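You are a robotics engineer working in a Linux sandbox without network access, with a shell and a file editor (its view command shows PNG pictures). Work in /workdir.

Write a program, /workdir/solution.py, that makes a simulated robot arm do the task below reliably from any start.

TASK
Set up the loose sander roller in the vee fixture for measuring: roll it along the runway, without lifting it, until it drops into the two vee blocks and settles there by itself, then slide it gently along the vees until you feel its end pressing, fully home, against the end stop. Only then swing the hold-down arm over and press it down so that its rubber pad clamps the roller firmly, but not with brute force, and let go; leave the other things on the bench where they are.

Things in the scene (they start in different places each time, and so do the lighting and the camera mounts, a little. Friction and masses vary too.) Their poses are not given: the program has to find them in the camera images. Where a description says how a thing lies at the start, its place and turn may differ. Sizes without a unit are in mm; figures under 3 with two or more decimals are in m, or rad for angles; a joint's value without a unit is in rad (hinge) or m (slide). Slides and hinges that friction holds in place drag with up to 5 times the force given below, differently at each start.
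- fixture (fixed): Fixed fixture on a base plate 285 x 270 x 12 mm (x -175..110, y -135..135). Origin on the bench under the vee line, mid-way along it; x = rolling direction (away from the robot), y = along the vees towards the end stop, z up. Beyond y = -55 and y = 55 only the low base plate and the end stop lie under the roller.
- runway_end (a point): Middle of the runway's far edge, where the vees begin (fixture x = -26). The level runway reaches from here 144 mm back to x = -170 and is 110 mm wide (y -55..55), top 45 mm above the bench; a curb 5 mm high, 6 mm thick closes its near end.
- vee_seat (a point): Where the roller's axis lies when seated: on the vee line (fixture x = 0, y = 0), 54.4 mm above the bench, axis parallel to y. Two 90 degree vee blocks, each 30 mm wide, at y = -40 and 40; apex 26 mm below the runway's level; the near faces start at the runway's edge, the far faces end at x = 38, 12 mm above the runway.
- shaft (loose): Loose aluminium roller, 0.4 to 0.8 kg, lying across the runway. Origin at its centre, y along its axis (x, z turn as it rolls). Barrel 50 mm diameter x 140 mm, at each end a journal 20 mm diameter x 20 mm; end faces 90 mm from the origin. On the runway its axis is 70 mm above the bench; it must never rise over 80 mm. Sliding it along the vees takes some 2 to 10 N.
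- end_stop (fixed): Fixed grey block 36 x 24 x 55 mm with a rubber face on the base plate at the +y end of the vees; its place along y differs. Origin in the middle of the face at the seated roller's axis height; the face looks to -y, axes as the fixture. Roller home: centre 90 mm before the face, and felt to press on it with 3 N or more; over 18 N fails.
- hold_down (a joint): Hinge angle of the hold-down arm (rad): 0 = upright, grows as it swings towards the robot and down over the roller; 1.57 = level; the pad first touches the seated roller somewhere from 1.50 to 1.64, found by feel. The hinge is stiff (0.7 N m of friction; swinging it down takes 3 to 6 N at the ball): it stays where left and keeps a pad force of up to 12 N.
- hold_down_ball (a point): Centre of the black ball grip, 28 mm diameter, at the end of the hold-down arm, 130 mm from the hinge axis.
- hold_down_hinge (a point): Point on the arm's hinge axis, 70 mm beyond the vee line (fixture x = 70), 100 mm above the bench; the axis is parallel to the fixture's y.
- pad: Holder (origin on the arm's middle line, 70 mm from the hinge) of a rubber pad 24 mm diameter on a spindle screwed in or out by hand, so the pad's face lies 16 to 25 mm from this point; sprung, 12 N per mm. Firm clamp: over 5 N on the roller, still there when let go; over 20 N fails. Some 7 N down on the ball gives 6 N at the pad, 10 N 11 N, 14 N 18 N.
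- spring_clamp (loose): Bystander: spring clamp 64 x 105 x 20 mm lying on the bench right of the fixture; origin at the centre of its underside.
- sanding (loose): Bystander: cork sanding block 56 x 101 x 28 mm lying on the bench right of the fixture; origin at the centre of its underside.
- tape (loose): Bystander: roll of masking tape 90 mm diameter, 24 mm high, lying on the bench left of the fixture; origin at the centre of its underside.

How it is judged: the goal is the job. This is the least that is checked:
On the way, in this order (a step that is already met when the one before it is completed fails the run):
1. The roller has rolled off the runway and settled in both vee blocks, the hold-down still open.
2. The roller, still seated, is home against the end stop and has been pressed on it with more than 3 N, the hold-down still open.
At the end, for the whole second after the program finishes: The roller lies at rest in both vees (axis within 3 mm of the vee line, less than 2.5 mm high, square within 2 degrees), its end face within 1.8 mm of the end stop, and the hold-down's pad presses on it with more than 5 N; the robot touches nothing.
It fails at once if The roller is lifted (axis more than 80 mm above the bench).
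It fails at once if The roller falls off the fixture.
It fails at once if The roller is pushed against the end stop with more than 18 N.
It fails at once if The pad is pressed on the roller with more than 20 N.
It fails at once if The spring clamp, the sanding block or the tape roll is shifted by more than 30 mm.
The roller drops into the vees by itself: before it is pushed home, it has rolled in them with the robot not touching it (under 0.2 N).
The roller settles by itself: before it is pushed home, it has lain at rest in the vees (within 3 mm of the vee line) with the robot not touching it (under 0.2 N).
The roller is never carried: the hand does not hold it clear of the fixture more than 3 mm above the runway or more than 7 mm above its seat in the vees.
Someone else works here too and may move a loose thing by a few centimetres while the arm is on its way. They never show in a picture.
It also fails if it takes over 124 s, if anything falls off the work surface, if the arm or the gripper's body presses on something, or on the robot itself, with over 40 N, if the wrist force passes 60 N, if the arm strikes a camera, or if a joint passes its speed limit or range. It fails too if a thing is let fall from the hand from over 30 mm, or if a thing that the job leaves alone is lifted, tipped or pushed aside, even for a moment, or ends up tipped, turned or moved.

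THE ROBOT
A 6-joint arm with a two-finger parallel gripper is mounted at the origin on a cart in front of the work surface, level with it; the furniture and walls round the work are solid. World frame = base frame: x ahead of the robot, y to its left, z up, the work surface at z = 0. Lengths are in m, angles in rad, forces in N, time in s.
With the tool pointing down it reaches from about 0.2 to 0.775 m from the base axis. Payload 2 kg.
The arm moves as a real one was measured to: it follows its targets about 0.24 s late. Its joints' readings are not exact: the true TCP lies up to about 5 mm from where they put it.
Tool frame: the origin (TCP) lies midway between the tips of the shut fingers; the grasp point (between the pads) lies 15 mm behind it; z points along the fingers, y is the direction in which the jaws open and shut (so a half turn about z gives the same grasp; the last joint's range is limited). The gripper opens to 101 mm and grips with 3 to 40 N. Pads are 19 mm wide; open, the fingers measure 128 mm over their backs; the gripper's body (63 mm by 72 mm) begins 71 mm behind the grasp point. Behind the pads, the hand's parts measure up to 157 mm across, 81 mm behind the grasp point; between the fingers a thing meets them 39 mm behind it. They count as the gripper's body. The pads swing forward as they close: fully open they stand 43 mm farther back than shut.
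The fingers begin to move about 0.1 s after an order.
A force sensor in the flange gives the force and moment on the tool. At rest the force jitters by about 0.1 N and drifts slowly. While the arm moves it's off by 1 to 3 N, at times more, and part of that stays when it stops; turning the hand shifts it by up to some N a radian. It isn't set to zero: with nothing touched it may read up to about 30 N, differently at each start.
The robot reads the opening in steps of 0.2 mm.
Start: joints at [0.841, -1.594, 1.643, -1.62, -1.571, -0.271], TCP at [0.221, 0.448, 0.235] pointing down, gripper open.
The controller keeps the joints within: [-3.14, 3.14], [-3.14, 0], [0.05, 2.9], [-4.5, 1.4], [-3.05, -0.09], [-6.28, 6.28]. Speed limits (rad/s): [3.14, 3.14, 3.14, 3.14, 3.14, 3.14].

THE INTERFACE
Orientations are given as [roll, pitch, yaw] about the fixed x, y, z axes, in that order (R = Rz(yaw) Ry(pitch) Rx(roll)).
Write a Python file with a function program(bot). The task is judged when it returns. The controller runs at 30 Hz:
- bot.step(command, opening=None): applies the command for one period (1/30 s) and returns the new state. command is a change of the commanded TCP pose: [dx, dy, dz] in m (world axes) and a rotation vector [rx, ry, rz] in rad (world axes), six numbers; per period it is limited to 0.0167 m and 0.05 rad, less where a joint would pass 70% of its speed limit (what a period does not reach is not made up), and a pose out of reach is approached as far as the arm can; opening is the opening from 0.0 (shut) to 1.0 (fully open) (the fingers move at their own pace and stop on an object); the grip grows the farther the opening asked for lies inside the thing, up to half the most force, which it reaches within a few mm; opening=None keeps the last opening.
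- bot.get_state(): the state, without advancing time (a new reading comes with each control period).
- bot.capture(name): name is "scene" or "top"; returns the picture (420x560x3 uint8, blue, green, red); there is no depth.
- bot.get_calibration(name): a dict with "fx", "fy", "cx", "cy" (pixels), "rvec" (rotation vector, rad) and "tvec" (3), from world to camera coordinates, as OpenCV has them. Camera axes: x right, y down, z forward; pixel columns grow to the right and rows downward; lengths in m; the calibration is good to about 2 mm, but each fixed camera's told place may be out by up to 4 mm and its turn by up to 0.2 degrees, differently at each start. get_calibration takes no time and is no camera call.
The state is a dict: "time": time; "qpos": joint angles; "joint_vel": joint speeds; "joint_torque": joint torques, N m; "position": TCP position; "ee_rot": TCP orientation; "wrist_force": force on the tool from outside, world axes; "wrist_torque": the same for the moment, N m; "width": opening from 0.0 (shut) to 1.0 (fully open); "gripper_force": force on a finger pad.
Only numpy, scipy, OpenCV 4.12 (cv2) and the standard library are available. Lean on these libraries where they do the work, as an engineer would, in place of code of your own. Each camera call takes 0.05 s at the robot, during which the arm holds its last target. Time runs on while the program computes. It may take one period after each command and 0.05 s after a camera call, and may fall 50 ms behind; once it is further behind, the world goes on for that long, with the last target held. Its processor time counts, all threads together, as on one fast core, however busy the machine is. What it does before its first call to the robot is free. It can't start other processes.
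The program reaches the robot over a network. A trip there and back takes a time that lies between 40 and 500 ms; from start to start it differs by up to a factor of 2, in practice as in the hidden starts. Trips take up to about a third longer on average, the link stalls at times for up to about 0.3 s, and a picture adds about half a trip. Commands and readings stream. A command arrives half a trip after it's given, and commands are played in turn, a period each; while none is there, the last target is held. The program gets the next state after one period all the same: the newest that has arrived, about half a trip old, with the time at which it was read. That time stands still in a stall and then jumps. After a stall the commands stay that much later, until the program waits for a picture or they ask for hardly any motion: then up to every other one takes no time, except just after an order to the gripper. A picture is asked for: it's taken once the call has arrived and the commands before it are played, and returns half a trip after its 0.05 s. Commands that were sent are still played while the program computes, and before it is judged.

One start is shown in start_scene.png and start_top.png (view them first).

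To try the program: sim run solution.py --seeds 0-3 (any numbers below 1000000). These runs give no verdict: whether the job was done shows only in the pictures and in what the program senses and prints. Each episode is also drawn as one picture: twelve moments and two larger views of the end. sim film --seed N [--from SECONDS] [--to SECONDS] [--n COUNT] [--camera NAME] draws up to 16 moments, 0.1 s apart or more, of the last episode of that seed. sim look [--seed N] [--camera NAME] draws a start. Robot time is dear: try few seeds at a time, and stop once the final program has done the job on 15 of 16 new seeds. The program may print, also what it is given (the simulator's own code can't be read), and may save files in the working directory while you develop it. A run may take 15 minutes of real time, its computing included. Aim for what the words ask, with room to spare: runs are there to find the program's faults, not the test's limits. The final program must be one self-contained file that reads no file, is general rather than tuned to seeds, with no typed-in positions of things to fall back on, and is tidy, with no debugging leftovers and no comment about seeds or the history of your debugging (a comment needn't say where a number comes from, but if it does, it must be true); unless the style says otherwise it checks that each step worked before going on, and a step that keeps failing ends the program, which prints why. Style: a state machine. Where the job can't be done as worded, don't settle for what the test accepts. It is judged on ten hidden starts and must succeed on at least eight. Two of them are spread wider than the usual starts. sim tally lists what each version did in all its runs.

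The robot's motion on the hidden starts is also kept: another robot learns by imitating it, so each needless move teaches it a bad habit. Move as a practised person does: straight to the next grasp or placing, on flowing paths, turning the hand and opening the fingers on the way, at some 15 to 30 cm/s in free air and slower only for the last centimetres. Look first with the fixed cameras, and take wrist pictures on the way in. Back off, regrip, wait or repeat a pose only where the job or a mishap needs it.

View /workdir/start_scene.png

View /workdir/start_top.png

```bash
cd /workdir; ls -la; sim --help; sim run --help; sim look --help; sim film --help; python3 -V; nproc
```

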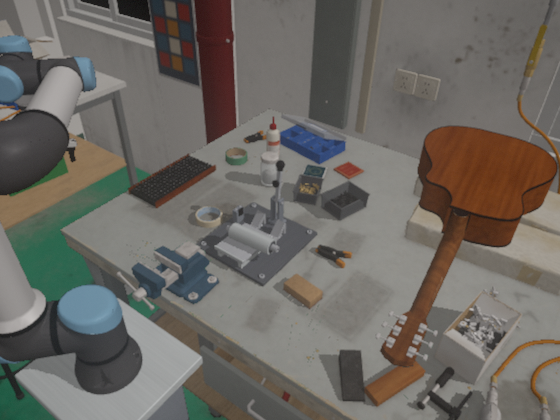

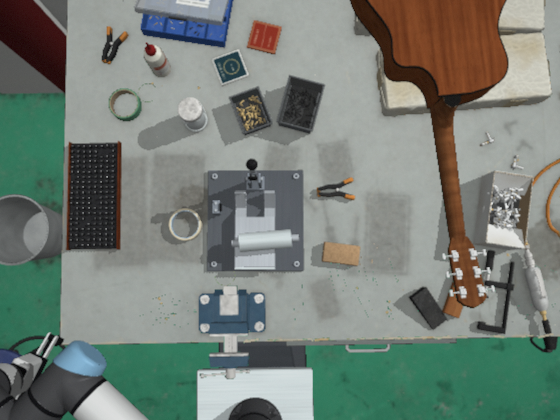

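```text
total 632
drwxr-xr-x  3 agent agent   4096 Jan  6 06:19 .
drwxr-xr-x 23 root  root    4096 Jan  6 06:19 ..
drwxr-xr-x  2 agent agent   4096 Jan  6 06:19 pics
-rw-r--r--  1 agent agent 314736 Jan  1  1970 start_scene.png
-rw-r--r--  1 agent agent 315655 Jan  1  1970 start_top.png
usage: sim [-h] {run,look,film,tally} ...

positional arguments:
  {run,look,film,tally}

options:
  -h, --help            show this help message and exit
usage: sim run [-h] [--seeds SEEDS] [--film] program

positional arguments:
  program

options:
  -h, --help     show this help message and exit
  --seeds SEEDS
  --film
usage: sim look [-h] [--seed SEED] [--camera CAMERA]

options:
  -h, --help       show this help message and exit
  --seed SEED
  --camera CAMERA
usage: sim film [-h] [--seed SEED] [--from START] [--to STOP] [--n N]
                [--camera CAMERA]

options:
  -h, --help       show this help message and exit
  --seed SEED
  --from START
  --to STOP
  --n N
  --camera CAMERA
Python 3.13.15
4
```

```bash
cd /workdir; sim look --seed 1; sim look --seed 2 --camera top; ls -la pics; sim tally; python3 -c "import cv2,scipy,numpy;print(cv2.__version__,scipy.__version__,numpy.__version__)"; python3 -c "import matplotlib"; python3 -c "
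import cv2
for n,b in (('top',(170,140,380,290)),('scene',(170,140,380,310))):
    im=cv2.imread(f'start_{n}.png')[b[1]:b[3],b[0]:b[2]]
    cv2.imwrite(f'/tmp/z_{n}.png',cv2.resize(im,None,fx=5,fy=5,interpolation=cv2.INTER_CUBIC))
"
```

View /tmp/z_top.png

View /tmp/z_scene.png

```text
picture: /workdir/pics/look_1.png
picture: /workdir/pics/look_2.png
total 648
drwxr-xr-x 2 agent agent   4096 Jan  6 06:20 .
drwxr-xr-x 3 agent agent   4096 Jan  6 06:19 ..
-rw-r--r-- 1 agent agent 327763 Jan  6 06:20 look_1.png
-rw-r--r-- 1 agent agent 323189 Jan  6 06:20 look_2.png
no runs yet
4.12.0 1.16.1 2.3.5
Traceback (most recent call last):
  File "<string>", line 1, in <module>
    import matplotlib
ModuleNotFoundError: No module named 'matplotlib'
```

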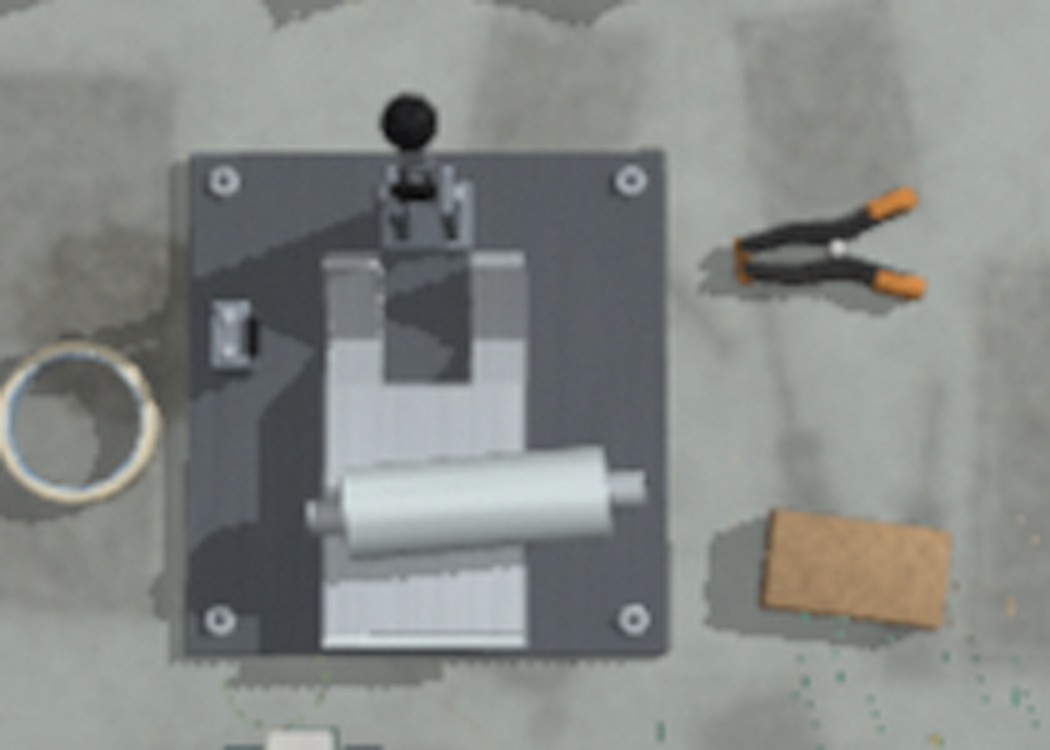

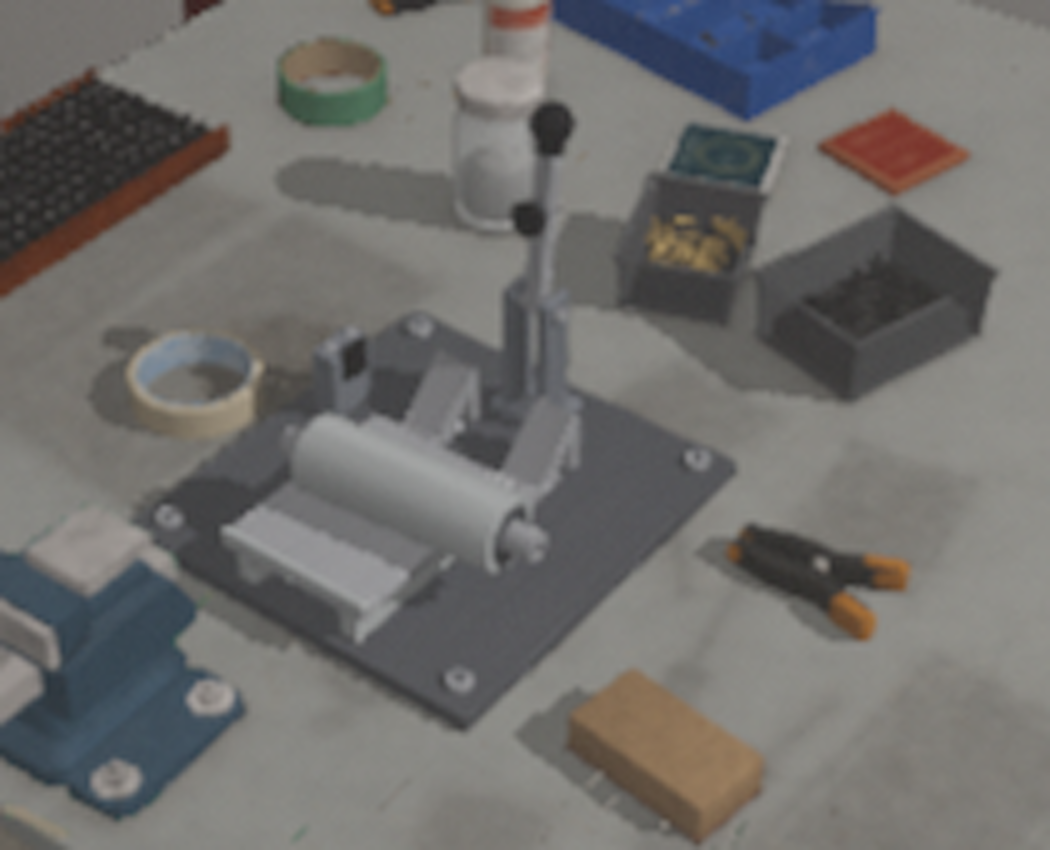

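```bash
cd /workdir; mkdir -p data dev; cat > dev/grab.py <<'E'
import numpy as np, pickle, time, os, glob
def program(bot):
    d={}
    s=bot.get_state(); print(s)
    for n in ("top","scene"):
        d[n]=bot.capture(n); d[n+"_cal"]=bot.get_calibration(n); print(bot.get_state()["time"], d[n+"_cal"])
    k=len(glob.glob("/workdir/data/g*.pkl"))
    pickle.dump(d,open(f"/workdir/data/g{time.time_ns()}.pkl","wb"))
E
time sim run dev/grab.py --seeds 0-7; ls data pics
```

```text
seed 0: ran (2.04 s)
  peaks (forces smoothed over 0.04 s; joint_speed as a share of its limit): {'wrist_N': 0.02, 'joint_speed': 0.0}
  printed:
    {'time': 0.0, 'qpos': array([ 0.840696, -1.5939  ,  1.643412, -1.6203  , -1.5708  , -0.271308]), 'joint_vel': array([ 0.00086586, -0.0004777 , -0.00130891, -0.0005642 , -0.00078415,
           -0.00031031]), 'joint_torque': array([ 3.89772577e-03, -2.16104328e+01, -2.25271452e+01, -2.41310712e+00,
            2.42493150e-03,  1.94838117e-03]), 'position': array([0.22142272, 0.44828701, 0.23498797]), 'ee_rot': array([3.14159135e+00, 9.00659955e-06, 1.11200400e+00]), 'wrist_force': array([  3.35312064,   6.2902888 , -10.52638352]), 'wrist_torque': array([ 0.14465392, -0.18979337, -0.0666213 ]), 'gripper_force': 0.0, 'width': 0.9994940476190477}
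    0.2583 {'fx': 523.3473665149547, 'fy': 523.3473665149547, 'cx': 279.0883862701311, 'cy': 216.89771507748605, 'rvec': array([ 2.1782623 , -2.16917244,  0.1047758 ]), 'tvec': array([-0.06611199,  0.59044887,  1.41011349])}
    0.6167 {'fx': 461.52230589648605, 'fy': 461.52230589648605, 'cx': 279.95301113747007, 'cy': 207.94481283851883, 'rvec': array([ 2.00463111, -1.09880718,  0.50254649]), 'tvec': array([-0.37782733,  0.37857681,  1.11029749])}
seed 1: ran (2.28 s)
  peaks (forces smoothed over 0.04 s; joint_speed as a share of its limit): {'wrist_N': 0.02, 'joint_speed': 0.0}
  printed:
    {'time': 0.0, 'qpos': array([ 0.840696, -1.5939  ,  1.6434  , -1.6203  , -1.5708  , -0.271296]), 'joint_vel': array([-2.64754049e-04,  3.19310592e-04, -1.06777191e-03,  4.82113677e-05,
            2.36200935e-03,  1.11626701e-03]), 'joint_torque': array([ 4.96115282e-03, -2.16168633e+01, -2.25247181e+01, -2.41237885e+00,
            7.84391903e-03,  4.55348659e-03]), 'position': array([0.22142555, 0.44829016, 0.23499387]), 'ee_rot': array([ 3.14158813e+00, -2.55450898e-06,  1.11199200e+00]), 'wrist_force': array([ 0.8940688 , -6.10680742, -2.71734072]), 'wrist_torque': array([-0.05739197,  0.03069845, -0.0774086 ]), 'gripper_force': 0.0, 'width': 0.9994940476190477}
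    0.325 {'fx': 523.3473665149547, 'fy': 523.3473665149547, 'cx': 279.0883862701311, 'cy': 216.89771507748605, 'rvec': array([ 2.16825245, -2.21011583,  0.08444615]), 'tvec': array([-0.07359413,  0.5590995 ,  1.42075925])}
    0.8083 {'fx': 461.52230589648605, 'fy': 461.52230589648605, 'cx': 279.95301113747007, 'cy': 207.94481283851883, 'rvec': array([ 2.01519324, -1.07327035,  0.52186097]), 'tvec': array([-0.38456958,  0.39337237,  1.09162481])}
seed 2: ran (1.99 s)
  peaks (forces smoothed over 0.04 s; joint_speed as a share of its limit): {'wrist_N': 0.02, 'joint_speed': 0.0}
  printed:
    {'time': 0.0, 'qpos': array([ 0.840708, -1.5939  ,  1.6434  , -1.6203  , -1.5708  , -0.271296]), 'joint_vel': array([-0.00046864, -0.00070148,  0.00136809,  0.00070616,  0.00156979,
           -0.00151251]), 'joint_torque': array([ 3.91534255e-03, -2.16211860e+01, -2.25273368e+01, -2.41320488e+00,
            2.86990307e-03, -3.54562046e-03]), 'position': array([0.22142017, 0.44829282, 0.23499387]), 'ee_rot': array([ 3.14158813e+00, -2.55450898e-06,  1.11200400e+00]), 'wrist_force': array([-0.25208463, -2.23655889, -9.06275614]), 'wrist_torque': array([ 0.09114269,  0.11702048, -0.03043276]), 'gripper_force': 0.0, 'width': 0.9994940476190477}
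    0.275 {'fx': 523.3473665149547, 'fy': 523.3473665149547, 'cx': 279.0883862701311, 'cy': 216.89771507748605, 'rvec': array([ 2.14126718, -2.20487768,  0.09444362]), 'tvec': array([-0.05921149,  0.57597242,  1.43760782])}
    0.6 {'fx': 461.52230589648605, 'fy': 461.52230589648605, 'cx': 279.95301113747007, 'cy': 207.94481283851883, 'rvec': array([ 2.02669202, -1.07114604,  0.52304781]), 'tvec': array([-0.39397623,  0.36958353,  1.11933324])}
seed 3: ran (1.96 s)
  peaks (forces smoothed over 0.04 s; joint_speed as a share of its limit): {'wrist_N': 0.02, 'joint_speed': 0.0}
  printed:
    {'time': 0.0, 'qpos': array([ 0.840708, -1.5939  ,  1.6434  , -1.6203  , -1.570788, -0.271296]), 'joint_vel': array([-0.00073789,  0.00084799,  0.00050731,  0.00103161,  0.00025613,
           -0.00112856]), 'joint_torque': array([-1.89053084e-04, -2.16284485e+01, -2.25284416e+01, -2.40770319e+00,
            5.18399786e-03, -7.16426187e-04]), 'position': array([0.22141719, 0.44829549, 0.23499387]), 'ee_rot': array([-3.14158562e+00, -5.77027209e-06,  1.11200400e+00]), 'wrist_force': array([3.0025223 , 0.06664854, 0.43415796]), 'wrist_torque': array([-0.00162443, -0.03961986, -0.01534736]), 'gripper_force': 0.0, 'width': 0.9994940476190477}
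    0.2417 {'fx': 523.3473665149547, 'fy': 523.3473665149547, 'cx': 279.0883862701311, 'cy': 216.89771507748605, 'rvec': array([ 2.16591143, -2.19370087,  0.08000995]), 'tvec': array([-0.06740084,  0.57121859,  1.43921067])}
    0.5583 {'fx': 461.52230589648605, 'fy': 461.52230589648605, 'cx': 279.95301113747007, 'cy': 207.94481283851883, 'rvec': array([ 2.04278204, -1.02904161,  0.52947732]), 'tvec': array([-0.38840764,  0.3752467 ,  1.11366933])}
seed 4: ran (2.04 s)
  peaks (forces smoothed over 0.04 s; joint_speed as a share of its limit): {'wrist_N': 0.02, 'joint_speed': 0.0}
  printed:
    {'time': 0.0, 'qpos': array([ 0.840708, -1.5939  ,  1.6434  , -1.6203  , -1.5708  , -0.271296]), 'joint_vel': array([-1.30405018e-04,  4.18257631e-04, -1.36659349e-04, -6.13539909e-04,
           -1.75500793e-04,  7.86005699e-05]), 'joint_torque': array([ 3.06012139e-03, -2.16249909e+01, -2.25284636e+01, -2.41126018e+00,
           -1.51571044e-03, -2.69670050e-03]), 'position': array([0.22142017, 0.44829282, 0.23499387]), 'ee_rot': array([ 3.14158813e+00, -2.55450898e-06,  1.11200400e+00]), 'wrist_force': array([-7.56187777, -0.70407172, -2.24619169]), 'wrist_torque': array([ 0.00465522,  0.23334538, -0.07791233]), 'gripper_force': 0.0, 'width': 0.9994940476190477}
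    0.2833 {'fx': 523.3473665149547, 'fy': 523.3473665149547, 'cx': 279.0883862701311, 'cy': 216.89771507748605, 'rvec': array([ 2.14100766, -2.20902758,  0.11332067]), 'tvec': array([-0.06841169,  0.59940864,  1.40252858])}
    0.6083 {'fx': 461.52230589648605, 'fy': 461.52230589648605, 'cx': 279.95301113747007, 'cy': 207.94481283851883, 'rvec': array([ 2.03758337, -1.08538391,  0.52094367]), 'tvec': array([-0.38951168,  0.38047786,  1.11148475])}
seed 5: ran (2.15 s)
  peaks (forces smoothed over 0.04 s; joint_speed as a share of its limit): {'wrist_N': 0.02, 'joint_speed': 0.0}
  printed:
    {'time': 0.0, 'qpos': array([ 0.840708, -1.5939  ,  1.6434  , -1.620312, -1.5708  , -0.271308]), 'joint_vel': array([ 0.00049255,  0.00175661, -0.00046871, -0.00134301,  0.00108301,
           -0.00033602]), 'joint_torque': array([ 3.54518712e-03, -2.16339787e+01, -2.25333754e+01, -2.40899993e+00,
           -2.83189030e-03,  2.26988844e-03]), 'position': array([0.22142284, 0.4482958 , 0.23499507]), 'ee_rot': array([ 3.14158491e+00, -1.41155089e-05,  1.11201600e+00]), 'wrist_force': array([ 1.37519061, -7.37526618, -1.46531571]), 'wrist_torque': array([-0.45283238, -0.14605304,  0.30283522]), 'gripper_force': 0.0, 'width': 0.9994940476190477}
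    0.4417 {'fx': 523.3473665149547, 'fy': 523.3473665149547, 'cx': 279.0883862701311, 'cy': 216.89771507748605, 'rvec': array([ 2.15027483, -2.19016871,  0.11411551]), 'tvec': array([-0.06877602,  0.58302763,  1.43157154])}
    0.7583 {'fx': 461.52230589648605, 'fy': 461.52230589648605, 'cx': 279.95301113747007, 'cy': 207.94481283851883, 'rvec': array([ 1.99040941, -1.08663781,  0.52962914]), 'tvec': array([-0.37519337,  0.41303182,  1.08272837])}
seed 6: ran (1.97 s)
  peaks (forces smoothed over 0.04 s; joint_speed as a share of its limit): {'wrist_N': 0.02, 'joint_speed': 0.0}
  printed:
    {'time': 0.0, 'qpos': array([ 0.840696, -1.5939  ,  1.6434  , -1.6203  , -1.5708  , -0.271296]), 'joint_vel': array([-8.35571857e-04,  1.44071777e-03,  4.48833304e-04, -7.42633500e-04,
            5.53278215e-05,  2.00575627e-04]), 'joint_torque': array([ 1.53522376e-03, -2.16255085e+01, -2.25276613e+01, -2.40666461e+00,
            7.56311004e-03,  2.17964544e-03]), 'position': array([0.22142555, 0.44829016, 0.23499387]), 'ee_rot': array([ 3.14158813e+00, -2.55450898e-06,  1.11199200e+00]), 'wrist_force': array([-3.21976557,  8.41980911,  0.92451199]), 'wrist_torque': array([0.22095121, 0.07561317, 0.03258155]), 'gripper_force': 0.0, 'width': 0.9994940476190477}
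    0.25 {'fx': 523.3473665149547, 'fy': 523.3473665149547, 'cx': 279.0883862701311, 'cy': 216.89771507748605, 'rvec': array([ 2.19897904, -2.14918657,  0.09063999]), 'tvec': array([-0.09791488,  0.56771297,  1.43922403])}
    0.575 {'fx': 461.52230589648605, 'fy': 461.52230589648605, 'cx': 279.95301113747007, 'cy': 207.94481283851883, 'rvec': array([ 2.01077582, -1.09803338,  0.51179293]), 'tvec': array([-0.37488228,  0.41089027,  1.10192434])}
seed 7: ran (2.28 s)
  peaks (forces smoothed over 0.04 s; joint_speed as a share of its limit): {'wrist_N': 0.02, 'joint_speed': 0.0}
  printed:
    {'time': 0.0, 'qpos': array([ 0.840696, -1.5939  ,  1.6434  , -1.620312, -1.5708  , -0.271308]), 'joint_vel': array([-6.03683090e-04,  9.28590743e-05,  4.14771252e-04,  2.63499248e-04,
            1.93481542e-03, -1.25538678e-03]), 'joint_torque': array([ 2.93278640e-03, -2.16199796e+01, -2.25316360e+01, -2.40198789e+00,
           -8.87655543e-04, -6.83296902e-03]), 'position': array([0.22142822, 0.44829314, 0.23499507]), 'ee_rot': array([ 3.14158491e+00, -1.41155089e-05,  1.11200400e+00]), 'wrist_force': array([ 1.7792087 , -5.9041691 ,  0.63541051]), 'wrist_torque': array([-0.12063155, -0.04080629, -0.00926539]), 'gripper_force': 0.0, 'width': 0.9994940476190477}
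    0.3333 {'fx': 523.3473665149547, 'fy': 523.3473665149547, 'cx': 279.0883862701311, 'cy': 216.89771507748605, 'rvec': array([ 2.17864569, -2.21304823,  0.11175157]), 'tvec': array([-0.09325945,  0.56760093,  1.41243143])}
    0.8333 {'fx': 461.52230589648605, 'fy': 461.52230589648605, 'cx': 279.95301113747007, 'cy': 207.94481283851883, 'rvec': array([ 1.98178123, -1.09481549,  0.53587684]), 'tvec': array([-0.3879701 ,  0.40087399,  1.09811172])}
8 run
data:
g1799216431972868474.pkl
g1799216432076325688.pkl
g1799216432153651623.pkl
g1799216432519066118.pkl
g1799216436747280718.pkl
g1799216436817114032.pkl
g1799216436893988497.pkl
g1799216437898466124.pkl

pics:
look_1.png
look_2.png

real	0m10.168s
user	0m0.017s
sys	0m0.012s
```

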